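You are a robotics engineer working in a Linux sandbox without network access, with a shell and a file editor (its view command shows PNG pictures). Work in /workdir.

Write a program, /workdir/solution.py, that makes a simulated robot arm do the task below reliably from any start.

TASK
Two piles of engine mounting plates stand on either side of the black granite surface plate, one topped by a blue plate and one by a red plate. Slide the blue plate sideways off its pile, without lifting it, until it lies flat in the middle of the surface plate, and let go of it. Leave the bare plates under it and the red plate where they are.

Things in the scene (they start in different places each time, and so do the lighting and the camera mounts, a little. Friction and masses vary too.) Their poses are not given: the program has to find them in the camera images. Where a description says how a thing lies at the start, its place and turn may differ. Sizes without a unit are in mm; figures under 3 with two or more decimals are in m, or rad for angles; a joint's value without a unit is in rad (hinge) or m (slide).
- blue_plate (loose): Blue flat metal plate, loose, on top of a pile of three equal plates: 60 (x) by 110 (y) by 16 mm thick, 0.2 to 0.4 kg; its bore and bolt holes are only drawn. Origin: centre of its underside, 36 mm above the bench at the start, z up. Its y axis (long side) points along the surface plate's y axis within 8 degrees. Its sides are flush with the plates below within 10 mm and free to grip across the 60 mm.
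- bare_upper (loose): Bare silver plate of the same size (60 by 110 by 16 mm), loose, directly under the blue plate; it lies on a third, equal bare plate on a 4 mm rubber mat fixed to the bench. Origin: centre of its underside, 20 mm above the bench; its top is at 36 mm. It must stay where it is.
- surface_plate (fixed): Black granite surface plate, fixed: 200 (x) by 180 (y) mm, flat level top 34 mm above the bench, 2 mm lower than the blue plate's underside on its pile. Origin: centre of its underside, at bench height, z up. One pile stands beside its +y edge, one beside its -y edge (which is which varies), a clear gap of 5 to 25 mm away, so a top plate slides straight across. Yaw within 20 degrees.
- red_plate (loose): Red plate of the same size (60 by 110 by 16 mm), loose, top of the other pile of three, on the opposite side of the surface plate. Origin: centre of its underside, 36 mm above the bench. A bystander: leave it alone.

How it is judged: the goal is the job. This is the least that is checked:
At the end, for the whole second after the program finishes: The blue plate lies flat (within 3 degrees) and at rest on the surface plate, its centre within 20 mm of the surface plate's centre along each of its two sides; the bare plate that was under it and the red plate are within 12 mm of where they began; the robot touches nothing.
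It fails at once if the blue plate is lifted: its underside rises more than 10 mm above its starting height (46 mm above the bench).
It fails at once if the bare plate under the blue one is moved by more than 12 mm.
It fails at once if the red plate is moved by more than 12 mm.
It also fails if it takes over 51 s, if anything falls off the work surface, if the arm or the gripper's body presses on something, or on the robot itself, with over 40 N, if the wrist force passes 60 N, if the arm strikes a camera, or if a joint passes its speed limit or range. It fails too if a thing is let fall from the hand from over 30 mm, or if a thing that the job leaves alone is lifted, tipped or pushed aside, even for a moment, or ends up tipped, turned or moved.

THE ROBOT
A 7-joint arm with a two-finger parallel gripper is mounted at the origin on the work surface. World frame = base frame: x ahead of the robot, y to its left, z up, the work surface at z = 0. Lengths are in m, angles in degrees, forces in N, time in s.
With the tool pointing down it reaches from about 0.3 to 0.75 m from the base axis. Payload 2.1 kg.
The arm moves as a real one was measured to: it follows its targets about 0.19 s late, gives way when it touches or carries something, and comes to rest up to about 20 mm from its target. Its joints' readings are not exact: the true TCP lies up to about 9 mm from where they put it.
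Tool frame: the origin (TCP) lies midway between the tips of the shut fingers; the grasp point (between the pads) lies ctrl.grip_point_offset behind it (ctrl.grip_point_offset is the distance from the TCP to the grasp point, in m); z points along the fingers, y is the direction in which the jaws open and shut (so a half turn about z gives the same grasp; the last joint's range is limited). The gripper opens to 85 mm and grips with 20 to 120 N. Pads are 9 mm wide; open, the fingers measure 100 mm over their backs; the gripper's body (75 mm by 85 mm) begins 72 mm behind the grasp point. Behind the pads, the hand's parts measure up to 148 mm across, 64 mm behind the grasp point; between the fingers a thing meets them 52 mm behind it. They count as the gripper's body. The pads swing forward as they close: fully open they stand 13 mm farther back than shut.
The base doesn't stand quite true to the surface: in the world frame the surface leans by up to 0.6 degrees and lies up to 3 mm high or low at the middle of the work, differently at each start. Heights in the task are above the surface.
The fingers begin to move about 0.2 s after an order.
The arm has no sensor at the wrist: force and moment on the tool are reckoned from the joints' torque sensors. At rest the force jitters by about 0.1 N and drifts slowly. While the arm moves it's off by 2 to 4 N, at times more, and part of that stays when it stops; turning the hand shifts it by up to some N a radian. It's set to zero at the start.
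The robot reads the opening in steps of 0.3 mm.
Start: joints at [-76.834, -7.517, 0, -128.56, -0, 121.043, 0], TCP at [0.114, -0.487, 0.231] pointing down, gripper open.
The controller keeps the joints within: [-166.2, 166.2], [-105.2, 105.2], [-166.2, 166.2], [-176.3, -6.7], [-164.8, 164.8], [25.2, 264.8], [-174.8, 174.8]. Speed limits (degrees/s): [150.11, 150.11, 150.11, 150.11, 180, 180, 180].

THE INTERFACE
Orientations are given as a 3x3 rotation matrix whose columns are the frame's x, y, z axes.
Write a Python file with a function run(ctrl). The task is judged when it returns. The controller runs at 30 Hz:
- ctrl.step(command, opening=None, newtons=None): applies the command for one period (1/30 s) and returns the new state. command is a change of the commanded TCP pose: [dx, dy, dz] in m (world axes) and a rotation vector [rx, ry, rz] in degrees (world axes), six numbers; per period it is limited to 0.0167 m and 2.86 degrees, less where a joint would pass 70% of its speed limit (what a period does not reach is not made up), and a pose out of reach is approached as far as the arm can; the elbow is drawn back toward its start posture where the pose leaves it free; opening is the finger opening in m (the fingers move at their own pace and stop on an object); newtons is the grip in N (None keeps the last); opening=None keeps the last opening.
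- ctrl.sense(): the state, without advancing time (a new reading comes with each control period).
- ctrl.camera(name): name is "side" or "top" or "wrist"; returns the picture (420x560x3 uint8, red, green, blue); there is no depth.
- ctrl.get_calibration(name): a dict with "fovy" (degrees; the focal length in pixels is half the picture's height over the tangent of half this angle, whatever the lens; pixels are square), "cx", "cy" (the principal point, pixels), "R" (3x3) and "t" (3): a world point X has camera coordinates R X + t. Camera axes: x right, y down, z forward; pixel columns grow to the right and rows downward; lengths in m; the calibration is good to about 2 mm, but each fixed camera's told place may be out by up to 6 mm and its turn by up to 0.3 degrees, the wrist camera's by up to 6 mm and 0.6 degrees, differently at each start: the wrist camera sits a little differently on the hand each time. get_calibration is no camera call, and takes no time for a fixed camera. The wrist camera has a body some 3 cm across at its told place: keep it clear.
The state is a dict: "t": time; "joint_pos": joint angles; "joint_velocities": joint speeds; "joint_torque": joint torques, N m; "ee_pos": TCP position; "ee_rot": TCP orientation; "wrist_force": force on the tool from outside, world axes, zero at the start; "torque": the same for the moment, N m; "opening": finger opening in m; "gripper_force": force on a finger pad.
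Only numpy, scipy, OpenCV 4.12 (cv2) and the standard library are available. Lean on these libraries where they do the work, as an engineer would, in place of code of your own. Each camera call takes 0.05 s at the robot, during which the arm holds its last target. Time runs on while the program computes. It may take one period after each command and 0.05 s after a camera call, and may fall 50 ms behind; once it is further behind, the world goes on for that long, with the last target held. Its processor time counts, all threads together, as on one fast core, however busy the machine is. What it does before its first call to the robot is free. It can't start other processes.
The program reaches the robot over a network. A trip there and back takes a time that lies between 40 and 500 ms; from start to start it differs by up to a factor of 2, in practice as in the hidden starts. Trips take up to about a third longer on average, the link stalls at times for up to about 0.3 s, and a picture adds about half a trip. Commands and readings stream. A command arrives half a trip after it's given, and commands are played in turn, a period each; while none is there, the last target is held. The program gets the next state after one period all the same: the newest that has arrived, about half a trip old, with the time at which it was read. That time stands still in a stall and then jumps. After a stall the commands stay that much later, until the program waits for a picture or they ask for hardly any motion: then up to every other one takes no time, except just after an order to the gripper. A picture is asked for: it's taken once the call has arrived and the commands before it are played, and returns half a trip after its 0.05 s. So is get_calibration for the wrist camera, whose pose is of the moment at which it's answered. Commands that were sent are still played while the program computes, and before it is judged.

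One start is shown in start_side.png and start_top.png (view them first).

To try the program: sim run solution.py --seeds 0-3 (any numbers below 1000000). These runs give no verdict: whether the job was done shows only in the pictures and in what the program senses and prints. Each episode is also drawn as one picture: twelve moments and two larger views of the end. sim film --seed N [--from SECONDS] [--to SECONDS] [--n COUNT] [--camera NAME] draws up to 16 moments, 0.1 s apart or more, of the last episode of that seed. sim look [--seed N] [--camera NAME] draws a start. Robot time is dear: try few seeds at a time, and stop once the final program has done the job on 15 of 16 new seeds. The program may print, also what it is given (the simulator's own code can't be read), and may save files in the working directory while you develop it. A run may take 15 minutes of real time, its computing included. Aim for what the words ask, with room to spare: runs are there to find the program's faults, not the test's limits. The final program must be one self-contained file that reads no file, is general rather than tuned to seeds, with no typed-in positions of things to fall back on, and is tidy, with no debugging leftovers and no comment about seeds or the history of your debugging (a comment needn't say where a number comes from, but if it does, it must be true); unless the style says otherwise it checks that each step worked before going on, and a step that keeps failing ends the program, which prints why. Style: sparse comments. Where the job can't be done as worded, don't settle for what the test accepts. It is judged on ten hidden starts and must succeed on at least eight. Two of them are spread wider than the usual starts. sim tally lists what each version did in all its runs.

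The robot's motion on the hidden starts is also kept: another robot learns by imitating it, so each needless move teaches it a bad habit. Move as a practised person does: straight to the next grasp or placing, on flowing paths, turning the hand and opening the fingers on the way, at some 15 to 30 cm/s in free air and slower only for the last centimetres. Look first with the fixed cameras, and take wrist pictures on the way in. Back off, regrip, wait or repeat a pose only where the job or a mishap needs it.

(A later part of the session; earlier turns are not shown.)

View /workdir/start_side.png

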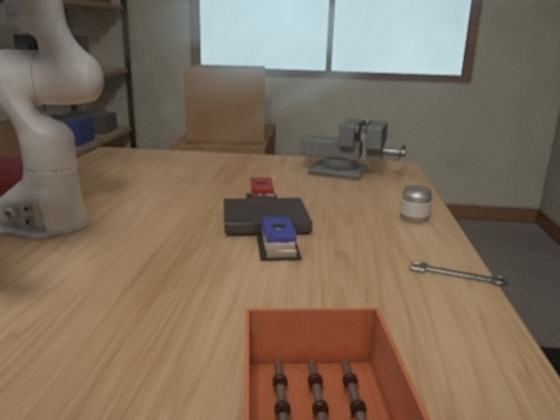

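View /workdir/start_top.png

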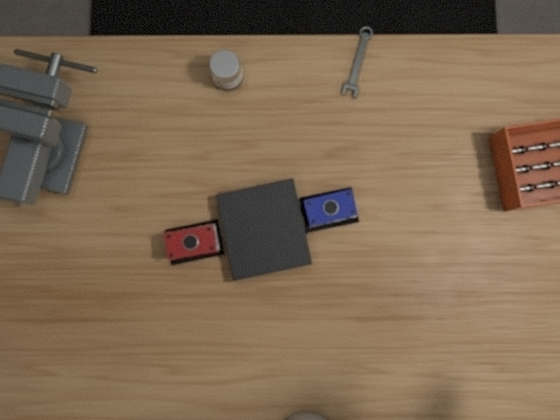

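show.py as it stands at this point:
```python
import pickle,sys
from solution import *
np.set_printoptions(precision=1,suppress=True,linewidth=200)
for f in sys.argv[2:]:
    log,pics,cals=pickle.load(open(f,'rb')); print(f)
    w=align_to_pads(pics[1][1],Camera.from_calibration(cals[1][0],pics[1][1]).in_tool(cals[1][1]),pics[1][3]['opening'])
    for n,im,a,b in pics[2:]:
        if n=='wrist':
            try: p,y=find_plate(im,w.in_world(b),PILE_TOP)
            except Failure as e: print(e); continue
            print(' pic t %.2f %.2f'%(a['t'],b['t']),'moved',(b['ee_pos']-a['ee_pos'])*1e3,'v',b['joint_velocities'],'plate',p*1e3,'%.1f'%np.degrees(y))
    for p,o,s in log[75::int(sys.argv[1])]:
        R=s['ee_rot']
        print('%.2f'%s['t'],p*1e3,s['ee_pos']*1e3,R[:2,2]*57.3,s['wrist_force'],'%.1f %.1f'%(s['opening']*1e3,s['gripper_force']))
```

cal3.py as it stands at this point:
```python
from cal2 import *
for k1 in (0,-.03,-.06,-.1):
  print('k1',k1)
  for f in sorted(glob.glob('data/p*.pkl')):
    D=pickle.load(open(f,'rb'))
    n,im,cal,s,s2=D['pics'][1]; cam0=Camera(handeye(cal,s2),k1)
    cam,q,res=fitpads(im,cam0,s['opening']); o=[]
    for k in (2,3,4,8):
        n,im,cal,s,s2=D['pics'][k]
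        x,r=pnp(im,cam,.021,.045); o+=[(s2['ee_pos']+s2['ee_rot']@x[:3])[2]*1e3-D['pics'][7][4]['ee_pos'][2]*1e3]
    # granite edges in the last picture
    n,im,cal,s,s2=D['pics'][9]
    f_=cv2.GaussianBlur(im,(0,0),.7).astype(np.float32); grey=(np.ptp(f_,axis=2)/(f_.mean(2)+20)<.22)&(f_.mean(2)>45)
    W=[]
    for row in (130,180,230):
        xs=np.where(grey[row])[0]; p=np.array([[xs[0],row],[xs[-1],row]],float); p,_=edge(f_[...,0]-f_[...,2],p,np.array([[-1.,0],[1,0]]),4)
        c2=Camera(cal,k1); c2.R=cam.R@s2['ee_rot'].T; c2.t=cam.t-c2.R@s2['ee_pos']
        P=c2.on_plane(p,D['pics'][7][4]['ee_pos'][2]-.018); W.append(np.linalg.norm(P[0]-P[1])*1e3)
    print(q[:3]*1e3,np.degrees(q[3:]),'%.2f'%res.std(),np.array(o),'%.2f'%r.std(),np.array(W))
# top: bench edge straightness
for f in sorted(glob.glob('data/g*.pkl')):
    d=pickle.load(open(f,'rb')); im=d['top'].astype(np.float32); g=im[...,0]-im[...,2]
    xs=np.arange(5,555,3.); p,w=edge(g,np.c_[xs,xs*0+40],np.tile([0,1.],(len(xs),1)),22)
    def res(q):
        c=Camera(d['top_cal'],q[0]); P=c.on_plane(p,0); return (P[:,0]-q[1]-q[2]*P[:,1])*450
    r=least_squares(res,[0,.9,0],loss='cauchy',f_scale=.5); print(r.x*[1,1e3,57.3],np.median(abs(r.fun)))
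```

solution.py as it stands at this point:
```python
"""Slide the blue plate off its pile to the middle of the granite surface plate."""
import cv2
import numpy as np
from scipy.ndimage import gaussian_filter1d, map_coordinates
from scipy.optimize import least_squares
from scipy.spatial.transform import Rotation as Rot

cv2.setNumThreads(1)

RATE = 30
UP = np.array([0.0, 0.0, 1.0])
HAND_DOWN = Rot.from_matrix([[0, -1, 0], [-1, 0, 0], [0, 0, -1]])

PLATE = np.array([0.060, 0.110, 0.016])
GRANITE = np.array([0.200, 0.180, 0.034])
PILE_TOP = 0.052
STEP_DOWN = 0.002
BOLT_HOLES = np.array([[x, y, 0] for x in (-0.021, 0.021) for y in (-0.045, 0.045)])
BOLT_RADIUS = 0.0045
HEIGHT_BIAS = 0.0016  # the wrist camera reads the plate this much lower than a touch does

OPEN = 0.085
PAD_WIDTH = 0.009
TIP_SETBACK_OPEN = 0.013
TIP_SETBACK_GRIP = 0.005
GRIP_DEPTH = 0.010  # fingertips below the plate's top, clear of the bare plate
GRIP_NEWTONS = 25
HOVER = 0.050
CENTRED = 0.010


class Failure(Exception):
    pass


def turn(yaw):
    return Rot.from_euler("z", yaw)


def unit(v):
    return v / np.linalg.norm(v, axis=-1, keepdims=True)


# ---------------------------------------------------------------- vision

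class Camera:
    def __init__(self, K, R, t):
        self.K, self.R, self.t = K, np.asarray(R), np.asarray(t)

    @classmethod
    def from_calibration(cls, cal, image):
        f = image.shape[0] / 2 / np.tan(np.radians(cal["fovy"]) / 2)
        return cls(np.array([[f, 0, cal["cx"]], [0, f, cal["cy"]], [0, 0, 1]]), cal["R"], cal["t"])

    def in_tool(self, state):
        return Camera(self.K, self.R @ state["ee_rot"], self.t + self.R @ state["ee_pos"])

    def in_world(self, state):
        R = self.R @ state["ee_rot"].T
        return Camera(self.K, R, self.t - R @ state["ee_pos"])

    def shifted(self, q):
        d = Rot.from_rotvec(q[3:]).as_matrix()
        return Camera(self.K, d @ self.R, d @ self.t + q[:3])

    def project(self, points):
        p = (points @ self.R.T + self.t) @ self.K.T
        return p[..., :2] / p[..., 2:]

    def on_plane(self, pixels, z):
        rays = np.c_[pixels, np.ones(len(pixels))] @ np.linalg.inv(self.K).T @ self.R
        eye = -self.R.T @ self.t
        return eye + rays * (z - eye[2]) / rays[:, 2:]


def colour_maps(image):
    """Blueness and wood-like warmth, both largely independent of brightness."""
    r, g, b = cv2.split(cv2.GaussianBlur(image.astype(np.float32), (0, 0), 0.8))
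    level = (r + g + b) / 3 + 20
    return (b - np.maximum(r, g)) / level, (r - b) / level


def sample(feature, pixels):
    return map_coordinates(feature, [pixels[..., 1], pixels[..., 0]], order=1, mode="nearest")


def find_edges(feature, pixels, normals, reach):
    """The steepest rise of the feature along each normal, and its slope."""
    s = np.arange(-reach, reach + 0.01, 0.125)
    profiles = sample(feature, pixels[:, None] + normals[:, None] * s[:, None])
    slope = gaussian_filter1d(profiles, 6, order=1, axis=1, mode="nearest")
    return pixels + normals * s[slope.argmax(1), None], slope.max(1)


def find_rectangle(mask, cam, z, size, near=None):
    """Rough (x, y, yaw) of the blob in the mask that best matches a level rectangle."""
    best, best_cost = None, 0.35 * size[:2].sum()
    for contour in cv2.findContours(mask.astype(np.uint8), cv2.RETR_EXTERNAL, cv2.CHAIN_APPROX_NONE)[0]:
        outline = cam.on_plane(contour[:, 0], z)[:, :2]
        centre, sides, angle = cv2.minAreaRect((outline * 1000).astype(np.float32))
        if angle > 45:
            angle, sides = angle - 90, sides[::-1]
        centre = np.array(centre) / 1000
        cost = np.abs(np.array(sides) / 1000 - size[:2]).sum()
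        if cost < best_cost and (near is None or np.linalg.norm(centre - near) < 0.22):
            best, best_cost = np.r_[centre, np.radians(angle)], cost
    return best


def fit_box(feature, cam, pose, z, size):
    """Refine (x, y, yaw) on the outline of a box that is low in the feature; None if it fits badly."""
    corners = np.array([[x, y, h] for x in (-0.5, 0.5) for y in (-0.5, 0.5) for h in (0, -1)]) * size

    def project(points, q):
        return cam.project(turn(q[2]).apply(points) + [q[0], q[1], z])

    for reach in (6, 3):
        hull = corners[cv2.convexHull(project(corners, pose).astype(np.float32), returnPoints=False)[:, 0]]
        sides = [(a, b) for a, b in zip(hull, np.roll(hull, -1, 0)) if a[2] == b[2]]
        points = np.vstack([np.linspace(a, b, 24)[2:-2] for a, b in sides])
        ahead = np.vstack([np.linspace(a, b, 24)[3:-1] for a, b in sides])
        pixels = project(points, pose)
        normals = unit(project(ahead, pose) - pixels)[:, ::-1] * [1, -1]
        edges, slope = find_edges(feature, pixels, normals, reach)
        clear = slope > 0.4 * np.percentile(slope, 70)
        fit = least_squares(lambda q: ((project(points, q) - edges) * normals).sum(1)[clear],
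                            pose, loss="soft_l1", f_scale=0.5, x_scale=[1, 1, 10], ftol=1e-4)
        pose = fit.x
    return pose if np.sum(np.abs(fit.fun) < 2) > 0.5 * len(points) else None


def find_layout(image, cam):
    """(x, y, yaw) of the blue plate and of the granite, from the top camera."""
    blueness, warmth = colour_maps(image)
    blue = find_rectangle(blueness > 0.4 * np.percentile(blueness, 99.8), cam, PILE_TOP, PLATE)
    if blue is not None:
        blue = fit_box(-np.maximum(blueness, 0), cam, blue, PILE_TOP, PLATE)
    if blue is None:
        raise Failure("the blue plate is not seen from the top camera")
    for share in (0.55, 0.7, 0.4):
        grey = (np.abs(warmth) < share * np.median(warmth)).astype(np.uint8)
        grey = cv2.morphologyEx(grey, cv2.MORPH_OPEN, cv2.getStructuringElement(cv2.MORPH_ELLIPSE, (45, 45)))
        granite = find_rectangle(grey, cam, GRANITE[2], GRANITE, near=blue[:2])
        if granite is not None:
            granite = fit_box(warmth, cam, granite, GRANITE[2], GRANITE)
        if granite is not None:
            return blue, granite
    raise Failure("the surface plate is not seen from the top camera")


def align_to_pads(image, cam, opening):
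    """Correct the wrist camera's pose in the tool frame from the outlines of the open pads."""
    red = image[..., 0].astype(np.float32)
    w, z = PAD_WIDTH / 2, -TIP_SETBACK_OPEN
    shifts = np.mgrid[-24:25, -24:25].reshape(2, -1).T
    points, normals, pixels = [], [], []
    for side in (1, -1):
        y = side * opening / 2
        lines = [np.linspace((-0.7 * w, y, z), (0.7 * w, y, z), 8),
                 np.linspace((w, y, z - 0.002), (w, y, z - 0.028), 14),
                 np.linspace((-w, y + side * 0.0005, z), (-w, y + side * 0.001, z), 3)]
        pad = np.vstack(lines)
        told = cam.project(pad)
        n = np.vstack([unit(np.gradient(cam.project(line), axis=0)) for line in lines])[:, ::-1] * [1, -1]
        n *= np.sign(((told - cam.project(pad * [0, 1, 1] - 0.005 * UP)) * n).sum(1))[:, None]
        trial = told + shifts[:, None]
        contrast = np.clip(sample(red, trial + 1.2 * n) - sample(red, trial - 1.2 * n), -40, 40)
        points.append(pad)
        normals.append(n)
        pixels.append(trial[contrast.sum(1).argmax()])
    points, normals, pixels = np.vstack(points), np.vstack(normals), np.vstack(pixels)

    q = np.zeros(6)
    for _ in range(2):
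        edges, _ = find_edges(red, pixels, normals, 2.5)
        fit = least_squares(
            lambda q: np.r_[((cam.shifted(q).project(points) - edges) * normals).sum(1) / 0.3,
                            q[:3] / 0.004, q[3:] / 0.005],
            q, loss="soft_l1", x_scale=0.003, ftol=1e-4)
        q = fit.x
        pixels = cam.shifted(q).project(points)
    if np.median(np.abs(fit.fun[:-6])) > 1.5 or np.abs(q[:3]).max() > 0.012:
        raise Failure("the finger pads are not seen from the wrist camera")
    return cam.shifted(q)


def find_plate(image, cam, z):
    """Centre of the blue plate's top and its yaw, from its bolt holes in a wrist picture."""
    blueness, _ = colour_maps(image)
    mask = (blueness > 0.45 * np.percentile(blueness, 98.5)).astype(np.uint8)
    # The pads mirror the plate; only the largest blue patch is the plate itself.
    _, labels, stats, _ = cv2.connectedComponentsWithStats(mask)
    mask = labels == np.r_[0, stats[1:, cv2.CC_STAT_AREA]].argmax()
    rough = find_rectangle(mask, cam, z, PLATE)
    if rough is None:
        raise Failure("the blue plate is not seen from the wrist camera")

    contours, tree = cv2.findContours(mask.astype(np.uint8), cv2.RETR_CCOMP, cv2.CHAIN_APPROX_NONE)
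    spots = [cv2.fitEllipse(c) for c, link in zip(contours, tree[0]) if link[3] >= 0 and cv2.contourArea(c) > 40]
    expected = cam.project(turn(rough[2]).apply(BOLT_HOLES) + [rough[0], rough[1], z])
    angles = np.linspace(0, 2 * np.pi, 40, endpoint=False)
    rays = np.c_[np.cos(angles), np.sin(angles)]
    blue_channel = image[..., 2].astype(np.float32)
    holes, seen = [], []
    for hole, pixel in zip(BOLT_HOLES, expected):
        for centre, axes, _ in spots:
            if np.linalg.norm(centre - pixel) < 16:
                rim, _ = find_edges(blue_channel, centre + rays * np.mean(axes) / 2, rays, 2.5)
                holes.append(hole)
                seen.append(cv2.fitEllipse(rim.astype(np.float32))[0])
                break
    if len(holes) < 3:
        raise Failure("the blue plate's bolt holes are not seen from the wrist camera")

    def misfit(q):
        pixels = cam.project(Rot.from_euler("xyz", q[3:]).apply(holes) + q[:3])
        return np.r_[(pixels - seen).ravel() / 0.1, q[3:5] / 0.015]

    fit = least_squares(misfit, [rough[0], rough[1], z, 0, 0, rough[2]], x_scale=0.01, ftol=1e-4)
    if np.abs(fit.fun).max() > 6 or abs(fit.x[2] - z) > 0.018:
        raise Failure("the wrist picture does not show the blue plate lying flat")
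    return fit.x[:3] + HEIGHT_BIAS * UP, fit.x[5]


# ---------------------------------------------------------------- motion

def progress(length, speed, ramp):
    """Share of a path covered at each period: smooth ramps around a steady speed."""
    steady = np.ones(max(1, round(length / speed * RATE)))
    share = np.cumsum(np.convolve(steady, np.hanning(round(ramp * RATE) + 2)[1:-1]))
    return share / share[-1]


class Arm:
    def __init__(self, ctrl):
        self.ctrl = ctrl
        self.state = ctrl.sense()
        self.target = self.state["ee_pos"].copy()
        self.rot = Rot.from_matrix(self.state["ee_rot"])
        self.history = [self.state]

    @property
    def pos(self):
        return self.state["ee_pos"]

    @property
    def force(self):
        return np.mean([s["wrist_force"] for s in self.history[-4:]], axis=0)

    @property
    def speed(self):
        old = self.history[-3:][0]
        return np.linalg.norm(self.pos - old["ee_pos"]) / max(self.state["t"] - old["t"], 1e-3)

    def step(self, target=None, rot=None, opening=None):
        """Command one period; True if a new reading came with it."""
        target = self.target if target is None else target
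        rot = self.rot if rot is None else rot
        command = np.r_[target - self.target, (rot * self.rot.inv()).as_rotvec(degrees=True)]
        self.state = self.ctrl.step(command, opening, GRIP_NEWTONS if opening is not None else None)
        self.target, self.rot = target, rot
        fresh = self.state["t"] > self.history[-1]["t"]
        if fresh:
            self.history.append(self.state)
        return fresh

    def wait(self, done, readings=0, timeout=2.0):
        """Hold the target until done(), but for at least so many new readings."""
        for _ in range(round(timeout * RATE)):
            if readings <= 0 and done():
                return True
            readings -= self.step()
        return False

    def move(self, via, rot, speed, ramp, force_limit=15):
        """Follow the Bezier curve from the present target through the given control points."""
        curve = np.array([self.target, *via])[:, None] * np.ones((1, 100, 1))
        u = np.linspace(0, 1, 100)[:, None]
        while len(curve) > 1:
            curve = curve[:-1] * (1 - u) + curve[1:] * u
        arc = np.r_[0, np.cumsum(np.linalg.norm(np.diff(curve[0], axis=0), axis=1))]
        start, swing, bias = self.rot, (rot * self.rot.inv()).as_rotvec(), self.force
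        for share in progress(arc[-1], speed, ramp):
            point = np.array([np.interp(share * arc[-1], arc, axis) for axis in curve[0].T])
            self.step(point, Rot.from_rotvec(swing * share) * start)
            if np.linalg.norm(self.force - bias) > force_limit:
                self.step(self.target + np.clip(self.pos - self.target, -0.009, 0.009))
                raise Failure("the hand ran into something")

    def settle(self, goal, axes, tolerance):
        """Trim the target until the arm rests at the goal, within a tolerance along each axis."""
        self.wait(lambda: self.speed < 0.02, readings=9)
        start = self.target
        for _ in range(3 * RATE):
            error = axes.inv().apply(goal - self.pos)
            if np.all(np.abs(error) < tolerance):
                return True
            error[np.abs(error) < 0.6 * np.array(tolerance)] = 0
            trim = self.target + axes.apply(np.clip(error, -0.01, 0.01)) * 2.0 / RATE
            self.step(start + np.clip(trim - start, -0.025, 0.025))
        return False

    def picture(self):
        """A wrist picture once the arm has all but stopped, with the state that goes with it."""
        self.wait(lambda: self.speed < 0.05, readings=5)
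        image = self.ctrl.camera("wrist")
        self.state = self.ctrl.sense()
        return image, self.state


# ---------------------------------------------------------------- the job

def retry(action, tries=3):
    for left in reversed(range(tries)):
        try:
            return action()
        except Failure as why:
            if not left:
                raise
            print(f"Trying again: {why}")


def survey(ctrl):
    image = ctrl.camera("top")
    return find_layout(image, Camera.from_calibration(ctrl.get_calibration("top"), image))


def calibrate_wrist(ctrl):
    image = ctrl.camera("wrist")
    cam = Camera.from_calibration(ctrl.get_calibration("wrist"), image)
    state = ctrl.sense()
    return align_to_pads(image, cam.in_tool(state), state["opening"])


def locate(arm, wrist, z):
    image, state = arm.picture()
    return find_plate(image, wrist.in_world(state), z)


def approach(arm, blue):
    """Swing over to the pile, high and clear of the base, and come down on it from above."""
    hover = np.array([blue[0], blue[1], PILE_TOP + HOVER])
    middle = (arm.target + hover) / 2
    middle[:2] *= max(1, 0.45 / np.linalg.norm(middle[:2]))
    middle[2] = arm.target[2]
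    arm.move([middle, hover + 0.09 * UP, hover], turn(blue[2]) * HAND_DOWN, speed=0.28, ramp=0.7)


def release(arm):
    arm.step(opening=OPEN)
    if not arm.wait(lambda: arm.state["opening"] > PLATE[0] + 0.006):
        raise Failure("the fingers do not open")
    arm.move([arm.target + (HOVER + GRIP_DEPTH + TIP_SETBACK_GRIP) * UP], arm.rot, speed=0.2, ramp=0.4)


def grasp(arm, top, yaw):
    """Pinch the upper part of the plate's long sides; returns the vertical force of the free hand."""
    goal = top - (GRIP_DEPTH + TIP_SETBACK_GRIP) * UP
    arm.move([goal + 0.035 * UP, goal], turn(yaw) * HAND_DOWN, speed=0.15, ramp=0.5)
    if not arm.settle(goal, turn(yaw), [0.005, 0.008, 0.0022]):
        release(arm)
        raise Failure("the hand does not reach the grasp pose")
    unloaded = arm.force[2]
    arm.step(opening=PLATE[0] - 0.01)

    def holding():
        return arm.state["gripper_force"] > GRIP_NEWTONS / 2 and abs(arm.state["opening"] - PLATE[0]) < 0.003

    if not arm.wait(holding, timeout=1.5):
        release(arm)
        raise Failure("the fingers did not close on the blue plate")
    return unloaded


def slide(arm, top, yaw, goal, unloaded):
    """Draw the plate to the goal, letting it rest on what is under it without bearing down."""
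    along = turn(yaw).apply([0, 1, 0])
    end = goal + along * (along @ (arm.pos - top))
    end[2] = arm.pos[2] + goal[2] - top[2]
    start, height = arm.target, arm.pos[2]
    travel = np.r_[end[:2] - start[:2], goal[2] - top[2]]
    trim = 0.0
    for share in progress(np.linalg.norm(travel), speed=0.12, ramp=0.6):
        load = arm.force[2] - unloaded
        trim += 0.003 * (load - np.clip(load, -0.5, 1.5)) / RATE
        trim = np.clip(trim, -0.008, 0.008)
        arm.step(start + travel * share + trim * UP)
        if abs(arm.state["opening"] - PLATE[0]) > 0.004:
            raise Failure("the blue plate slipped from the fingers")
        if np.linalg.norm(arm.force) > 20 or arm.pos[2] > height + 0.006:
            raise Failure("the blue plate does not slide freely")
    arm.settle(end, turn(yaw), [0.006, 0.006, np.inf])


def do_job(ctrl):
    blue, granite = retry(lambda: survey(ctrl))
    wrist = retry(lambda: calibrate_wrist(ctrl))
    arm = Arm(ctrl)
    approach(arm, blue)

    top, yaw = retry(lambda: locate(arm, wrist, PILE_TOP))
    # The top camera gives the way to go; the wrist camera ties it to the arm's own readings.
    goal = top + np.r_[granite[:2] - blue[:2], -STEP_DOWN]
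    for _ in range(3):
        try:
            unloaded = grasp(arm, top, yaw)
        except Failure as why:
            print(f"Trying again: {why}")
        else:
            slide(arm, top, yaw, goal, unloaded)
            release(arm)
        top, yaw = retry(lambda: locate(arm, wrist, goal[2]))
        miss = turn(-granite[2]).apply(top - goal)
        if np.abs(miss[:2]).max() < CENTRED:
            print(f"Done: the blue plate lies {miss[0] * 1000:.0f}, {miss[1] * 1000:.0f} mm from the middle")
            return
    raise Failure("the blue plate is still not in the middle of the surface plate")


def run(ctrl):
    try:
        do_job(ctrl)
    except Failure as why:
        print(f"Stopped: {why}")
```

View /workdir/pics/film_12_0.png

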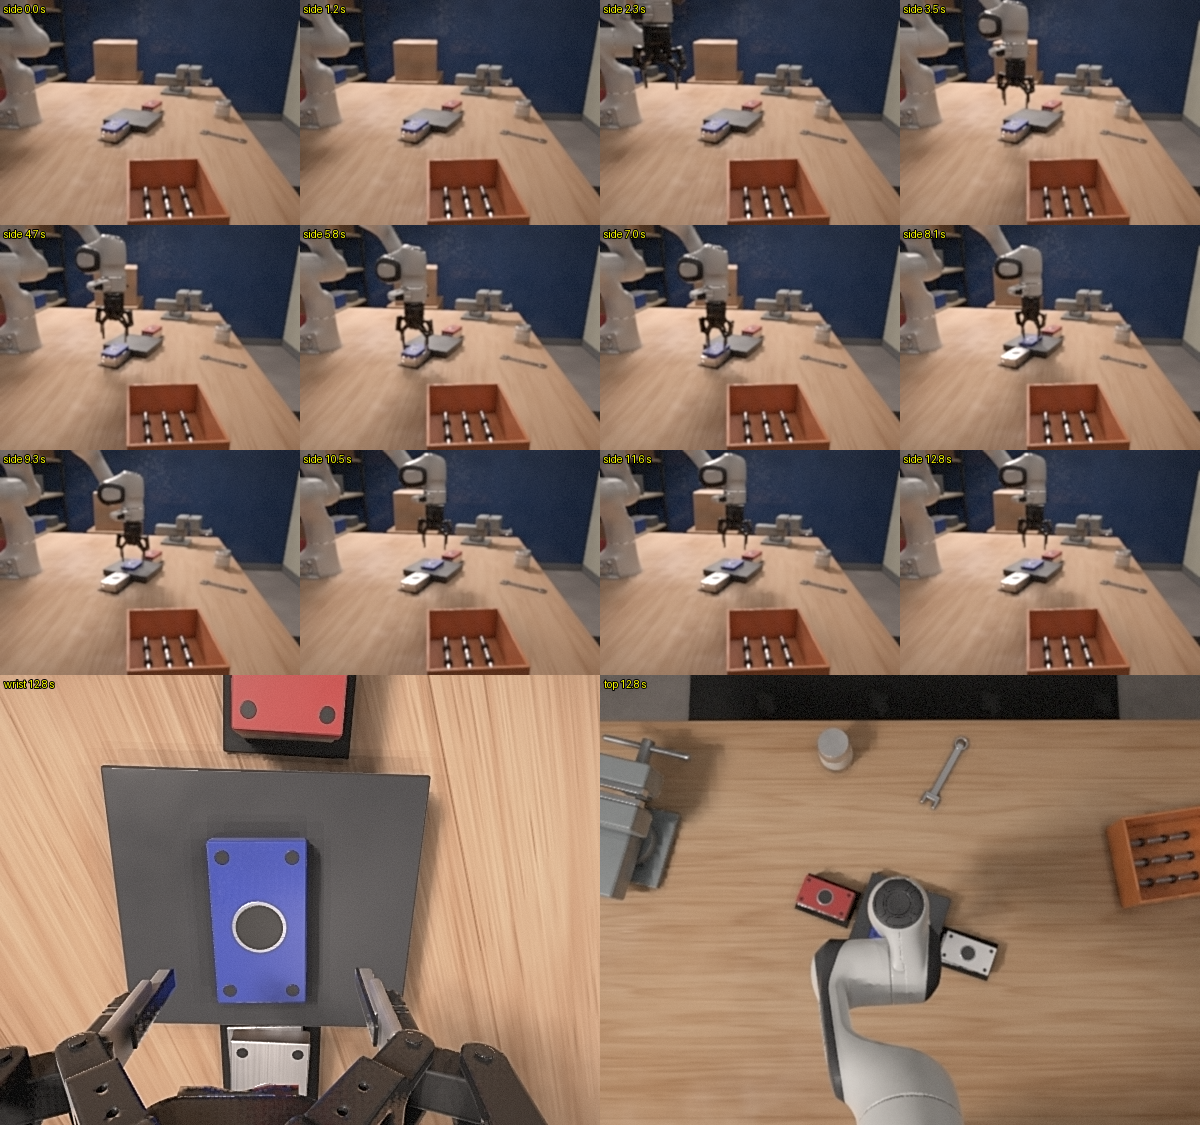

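```bash
cd /workdir; python3 - <<'E'
s=open('solution.py').read()
def rep(a,b):
    global s
    assert s.count(a)==1,a
    s=s.replace(a,b)
rep("BOLT_RADIUS = 0.0045\n","")
a=s.index("def find_plate("); b=s.index("    def misfit(q):")
s=s[:a]+'''def find_bolt_holes(image, mask, cam, z):
    """Rough pose of the plate in the mask, the bolt holes that show, and their centres in pixels."""
    # The pads mirror the plate; only the largest blue patch is the plate itself.
    _, labels, stats, _ = cv2.connectedComponentsWithStats(mask.astype(np.uint8))
    mask = (labels == np.r_[0, stats[1:, cv2.CC_STAT_AREA]].argmax()).astype(np.uint8)
    rough = find_rectangle(cv2.morphologyEx(mask, cv2.MORPH_OPEN, np.ones((11, 11))), cam, z, PLATE)
    holes, seen = [], []
    if rough is None:
        return rough, holes, seen
    contours, tree = cv2.findContours(mask, cv2.RETR_CCOMP, cv2.CHAIN_APPROX_NONE)
    spots = [cv2.fitEllipse(c) for c, link in zip(contours, tree[0]) if link[3] >= 0 and cv2.contourArea(c) > 40]
    expected = cam.project(turn(rough[2]).apply(BOLT_HOLES) + [rough[0], rough[1], z])
    angles = np.linspace(0, 2 * np.pi, 40, endpoint=False)
    rays = np.c_[np.cos(angles), np.sin(angles)]
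    blue_channel = image[..., 2].astype(np.float32)
    for hole, pixel in zip(BOLT_HOLES, expected):
        for centre, axes, _ in spots:
            if np.linalg.norm(centre - pixel) < 20:
                rim, _ = find_edges(blue_channel, centre + rays * np.mean(axes) / 2, rays, 2.5)
                holes.append(hole)
                seen.append(cv2.fitEllipse(rim.astype(np.float32))[0])
                break
    return rough, holes, seen


def find_plate(image, cam, z):
    """Centre of the blue plate's top and its yaw, from its bolt holes in a wrist picture."""
    blueness, _ = colour_maps(image)
    full = np.percentile(blueness, 98.5)
    rough, holes, seen = None, [], []
    for share in (0.45, 0.25, 0.65):
        if len(holes) < len(BOLT_HOLES):
            found = find_bolt_holes(image, blueness > share * full, cam, z)
            if len(found[1]) > len(holes):
                rough, holes, seen = found
    if len(holes) < 3:
        raise Failure("the blue plate is not seen from the wrist camera")

'''+s[b:]
rep('''                self.step(self.target + np.clip(self.pos - self.target, -0.009, 0.009))
                raise Failure("the hand ran into something")
''','''                self.halt("the hand ran into something")

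    def halt(self, why):
        """Take the target back to where the arm is, and give up the step."""
        for point in np.linspace(self.target, self.pos, 11)[1:]:
            self.step(point)
        raise Failure(why)
''')
rep('''        self.wait(lambda: self.speed < 0.05, readings=5)
        image = self.ctrl.camera("wrist")
        self.state = self.ctrl.sense()
        return image, self.state
''','''        self.wait(lambda: self.speed < 0.05, readings=5)
        before = self.state
        image = self.ctrl.camera("wrist")
        self.state = self.ctrl.sense()
        self.wait(lambda: self.state["t"] > before["t"] + 0.12)
        if np.linalg.norm(self.pos - before["ee_pos"]) > 0.012:
            raise Failure("the arm was still moving in the wrist picture")
        return image, self.state
''')
a=s.index("def release(arm)"); b=s.index("def run(ctrl)")
s=s[:a]+'''def grasp(arm, top, yaw):
    """Pinch the upper part of the plate's long sides; returns the vertical force on the free hand."""
    goal = top - (GRIP_DEPTH + TIP_SETBACK_GRIP) * UP
    # The arm comes to rest about as far off its target down there as it did at the hover.
    aim = goal + np.clip(arm.target - arm.pos, -0.015, 0.015)
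    aim[2] = max(aim[2], goal[2])
    arm.move([aim + 0.035 * UP, aim], turn(yaw) * HAND_DOWN, speed=0.15, ramp=0.4)
    if not arm.settle(goal, turn(yaw), [0.005, 0.008, 0.0025]):
        raise Failure("the hand does not reach the grasp pose")
    unloaded = arm.force[2]
    arm.step(opening=PLATE[0] - 0.01)
    if not arm.wait(lambda: holding(arm), timeout=1.5):
        raise Failure("the fingers did not close on the blue plate")
    return unloaded


def holding(arm):
    return arm.state["gripper_force"] > GRIP_NEWTONS / 3 and abs(arm.state["opening"] - PLATE[0]) < 0.005


def slide(arm, top, yaw, goal, unloaded):
    """Draw the plate to the goal, letting it rest on what is under it without bearing down."""
    along = turn(yaw).apply([0, 1, 0])
    end = goal + along * (along @ (arm.pos - top))
    start, height = arm.target, arm.pos[2]
    travel = np.r_[end[:2] - start[:2], goal[2] - top[2]]
    trim = 0.0
    for share in progress(np.linalg.norm(travel), speed=0.12, ramp=0.5):
        load = arm.force[2] - unloaded
        trim = np.clip(trim + 0.002 * (load - np.clip(load, *SLIDE_LOAD)) / RATE, -0.006, 0.006)
        arm.step(start + travel * share + trim * UP)
        if not holding(arm):
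            arm.halt("the blue plate slipped from the fingers")
        if np.linalg.norm(arm.force) > 20 or arm.pos[2] > height + 0.005:
            arm.halt("the blue plate does not slide freely")
    if not arm.settle(end, turn(yaw), [0.006, 0.006, np.inf]):
        raise Failure("the hand does not reach the middle of the surface plate")
    # Should the plate still hang in the fingers, seat it before letting go.
    for _ in range(20):
        if arm.force[2] - unloaded > -1:
            break
        arm.step(arm.target - 0.0003 * UP)


def release(arm):
    arm.step(opening=OPEN)
    if not arm.wait(lambda: arm.state["opening"] > PLATE[0] + 0.004):
        raise Failure("the fingers do not open")
    arm.move([arm.target + (HOVER + GRIP_DEPTH + TIP_SETBACK_GRIP) * UP], arm.rot, speed=0.2, ramp=0.4)


def do_job(ctrl):
    blue, granite = retry(lambda: survey(ctrl))
    wrist = retry(lambda: calibrate_wrist(ctrl))
    arm = Arm(ctrl)
    approach(arm, blue)

    top, yaw = retry(lambda: locate(arm, wrist, PILE_TOP))
    # The top camera gives the way to go; the wrist camera ties it to the arm's own readings.
    goal = top + np.r_[granite[:2] - blue[:2], -STEP_DOWN]
    for _ in range(3):
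        try:
            unloaded = grasp(arm, top, yaw)
            slide(arm, top, yaw, goal, unloaded)
        except Failure as why:
            print(f"Letting go to look again: {why}")
        release(arm)
        top, yaw = retry(lambda: locate(arm, wrist, goal[2]))
        miss = turn(-granite[2]).apply(top - goal)
        if np.abs(miss[:2]).max() < CENTRED:
            print(f"Done: the blue plate lies {miss[0] * 1000:.0f}, {miss[1] * 1000:.0f} mm from the middle")
            return
    raise Failure("the blue plate is still not in the middle of the surface plate")


'''+s[b:]
rep("HOVER = 0.050\n","SLIDE_LOAD = (0.3, 1.5)  # N with which the hand may lean on the sliding plate\nHOVER = 0.050\n")
open('solution.py','w').write(s)
E
mkdir -p toplooks; mv pics/look_* toplooks/; for s in $(seq 50 89); do sim look --seed $s --camera wrist >/dev/null; done
cat > t2.py <<'E'
import pickle,glob
import solution
from solution import *
np.set_printoptions(precision=1,suppress=True,linewidth=200)
d=pickle.load(open(sorted(glob.glob('data/g*.pkl'))[0],'rb'))
ls=solution.least_squares; last=[]
def spy(*a,**k): r=ls(*a,**k); last.append(r); return r
solution.least_squares=spy
for f in sorted(glob.glob('pics/look_*')):
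    im=cv2.imread(f)[:,:,::-1].copy(); cam=Camera.from_calibration(d['wrist_cal'],im).in_tool(d['s'])
    try: w=align_to_pads(im,cam,.0854)
    except Failure as e: print(e)
    r=last[-1]; print(f,r.x[:3]*1e3,r.x[3:]*57.3,'%.2f %.2f'%(np.median(abs(r.fun[:-6])),abs(r.fun[:-6]).max()))
E
python3 t2.py; python3 show.py 1000 data/r*.pkl
```

```text
pics/look_37.png [ 3.7 -2.1 -2.4] [-0.5 -0.4  0.5] 0.56 5.21
pics/look_38.png [-2.  -4.1  2.8] [-0.3 -0.2  0.1] 0.38 1.87
pics/look_39.png [-0.5  0.2  4.1] [-0.7 -0.2  0.2] 0.49 3.17
pics/look_40.png [-0.5 -4.2  1.1] [-0.6 -0.3  0.5] 0.50 4.49
pics/look_41.png [-4.9 -6.8  1.4] [-0.5 -0.  -2.6] 0.55 5.49
pics/look_42.png [-2.2 -3.5 -6.5] [-0.4  0.2  0.3] 0.51 4.87
pics/look_43.png [ 1.8 -6.3  0. ] [-0.6 -0.1  0.4] 0.45 2.53
pics/look_44.png [-0.4 -3.3 -6.5] [-0.4 -0.1  0.3] 0.45 5.64
pics/look_45.png [ -9.7 -10.1  -2.6] [-0.6  1.2 -5. ] 0.53 7.16
pics/look_46.png [-1.  -5.3 -0.7] [-1.  -0.3  0.2] 0.53 3.06
pics/look_47.png [ 2.9 -7.4 -1.2] [-0.8  0.1  0.5] 0.68 2.82
pics/look_48.png [-3.2  0.9  0.6] [-0.4  0.   0.5] 0.43 3.00
pics/look_49.png [-3.5 -4.2 -2.5] [-1.3  0.2 -2.2] 0.46 8.30
pics/look_50.png [-3.6 -0.6 -0.2] [-0.3  0.   0.2] 0.44 2.50
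pics/look_51.png [-2.4 -2.6  1.9] [-0.2 -0.   0. ] 0.42 4.49
pics/look_52.png [-4.2  0.9 -3.8] [-0.2  0.3  0.5] 0.38 4.17
pics/look_53.png [-3.6 -9.1  0.7] [-1.8 -1.  -2.1] 0.98 8.04
pics/look_54.png [ 2.8 -0.7  2.1] [-1.4  0.1  0.3] 0.52 4.33
pics/look_55.png [-1.2 -2.7 -3.7] [-0.6  0.2  0.1] 0.47 3.66
pics/look_56.png [ 0.5 -7.2 -2.3] [-0.7  0.   0.6] 0.49 3.50
pics/look_57.png [-4.8 -1.2 -3.3] [-0.5 -0.2  0.5] 0.42 2.75
pics/look_58.png [-1.4 -0.9 -0. ] [-0.9  0.3  0.4] 0.41 2.61
pics/look_59.png [ 0.6 -3.6 -6.1] [-0.5 -0.1  0.1] 0.46 3.42
pics/look_60.png [-0.8 -4.3 -3.3] [-0.6 -0.4  0.4] 0.46 3.70
pics/look_61.png [-0.2 -6.1  1.5] [-0.7  0.2  0.4] 0.40 2.87
pics/look_62.png [-3.5  2.1  0.8] [-0.5  0.2  0.3] 0.47 3.14
pics/look_63.png [-3.4 -0.2 -2.6] [-0.7  0.   0.3] 0.44 2.84
pics/look_64.png [-2.5  0.1 -1.9] [-0.6  0.1  0.7] 0.46 2.92
pics/look_65.png [3.7 0.2 0.6] [-1.1 -0.1 -0. ] 0.63 2.47
pics/look_66.png [-0.3  0.8  1.6] [-0.8 -0.3  0.7] 0.55 4.77
pics/look_67.png [-4.5 -3.8 -3.7] [-0.8 -0.2  0.1] 0.47 4.48
pics/look_68.png [ 2.4 -2.6 -4.9] [-0.3  0.   0.7] 0.63 2.66
pics/look_69.png [-1.6 -3.2 -3.9] [-1.  -0.   0.6] 0.46 3.67
pics/look_70.png [-3.4  0.7 -3.5] [-0.2  0.3  0.2] 0.40 3.04
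pics/look_71.png [-1.9 -0.6  0.3] [-0.7  0.3  0.4] 0.37 4.36
pics/look_72.png [0.2 1.7 2.9] [-0.2 -0.1  0.3] 0.43 4.15
pics/look_73.png [-1.5 -0.2 -2.8] [-0.5 -0.2  0.3] 0.39 2.12
pics/look_74.png [-3.1  0.9  3.2] [-0.6  0.1  0.2] 0.39 3.35
pics/look_75.png [ 0.3 -4.6 -3.2] [-1.  -0.2  0.5] 0.49 2.39
pics/look_76.png [-0.7  1.9 -2.4] [-1.3  0.   0.3] 0.41 2.25
data/r21464959.pkl
 pic t 3.57 3.84 moved [-0.1 -1.  -0.2] v [ 9.  -0.  -8.3  0.  -1.6 -0.1  2. ] plate [ 416.1 -122.4   56.9] -17.5
 pic t 10.00 10.32 moved [-0.2 -0.4  0.2] v [ 1.6  0.  -1.6 -0.1  0.   0.   0. ] plate [465.   20.3  55.8] -17.3
 pic t 10.82 11.11 moved [0. 0. 0.] v [ 1.5  0.  -1.6 -0.  -0.  -0.  -0. ] plate [465.   20.5  55.6] -17.3
3.22 [ 421.4 -113.6  102. ] [ 412.9 -119.1  137. ] [-0.5 -0.5] [ 3.5 -0.5 -0.1] 85.4 0.0
data/r21465348.pkl
 pic t 4.46 4.85 moved [ 4.1 -1.  -0.6] v [ 8.5  0.  -7.9  0.6 -0.   0.  -0. ] plate [528.3 108.4  55.2] -8.7
 pic t 11.12 11.44 moved [-1.3  0.1 -0.8] v [ 0.   0.   0.  -0.1  0.  -0.  -0. ] plate [526.4 -53.1  52.3] -8.4
 pic t 11.94 12.26 moved [0. 0. 0.] v [ 0. -0.  0. -0.  0.  0.  0.] plate [526.8 -53.2  52.5] -8.5
3.24 [472.5   2.7 178. ] [409.1 -96.4 202. ] [-1.  -1.1] [ 1.4 -1.5  0.2] 85.4 0.0
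data/r21465685.pkl
 pic t 4.28 4.67 moved [ 4.  -4.5  2.1] v [ 3.7  0.  -3.5  0.4  1.1  0.  -0.1] plate [ 670.6 -149.    56.6] 20.2
 pic t 11.00 11.38 moved [-2.1 -0.3 -1.7] v [ 0.4  0.  -0.4 -0.   0.1  0.   0. ] plate [626.2   5.1  53.9] 21.7
 pic t 11.88 12.27 moved [-0.  0. -0.] v [ 0.2  0.1 -0.2  0.1  0.1  0.1 -0. ] plate [626.5   5.2  54.3] 21.8
3.35 [ 623.  -155.4  155.4] [ 515.9 -210.7  194.2] [-0.5 -0.1] [-0.2  0.9 -0.2] 85.4 0.0
```

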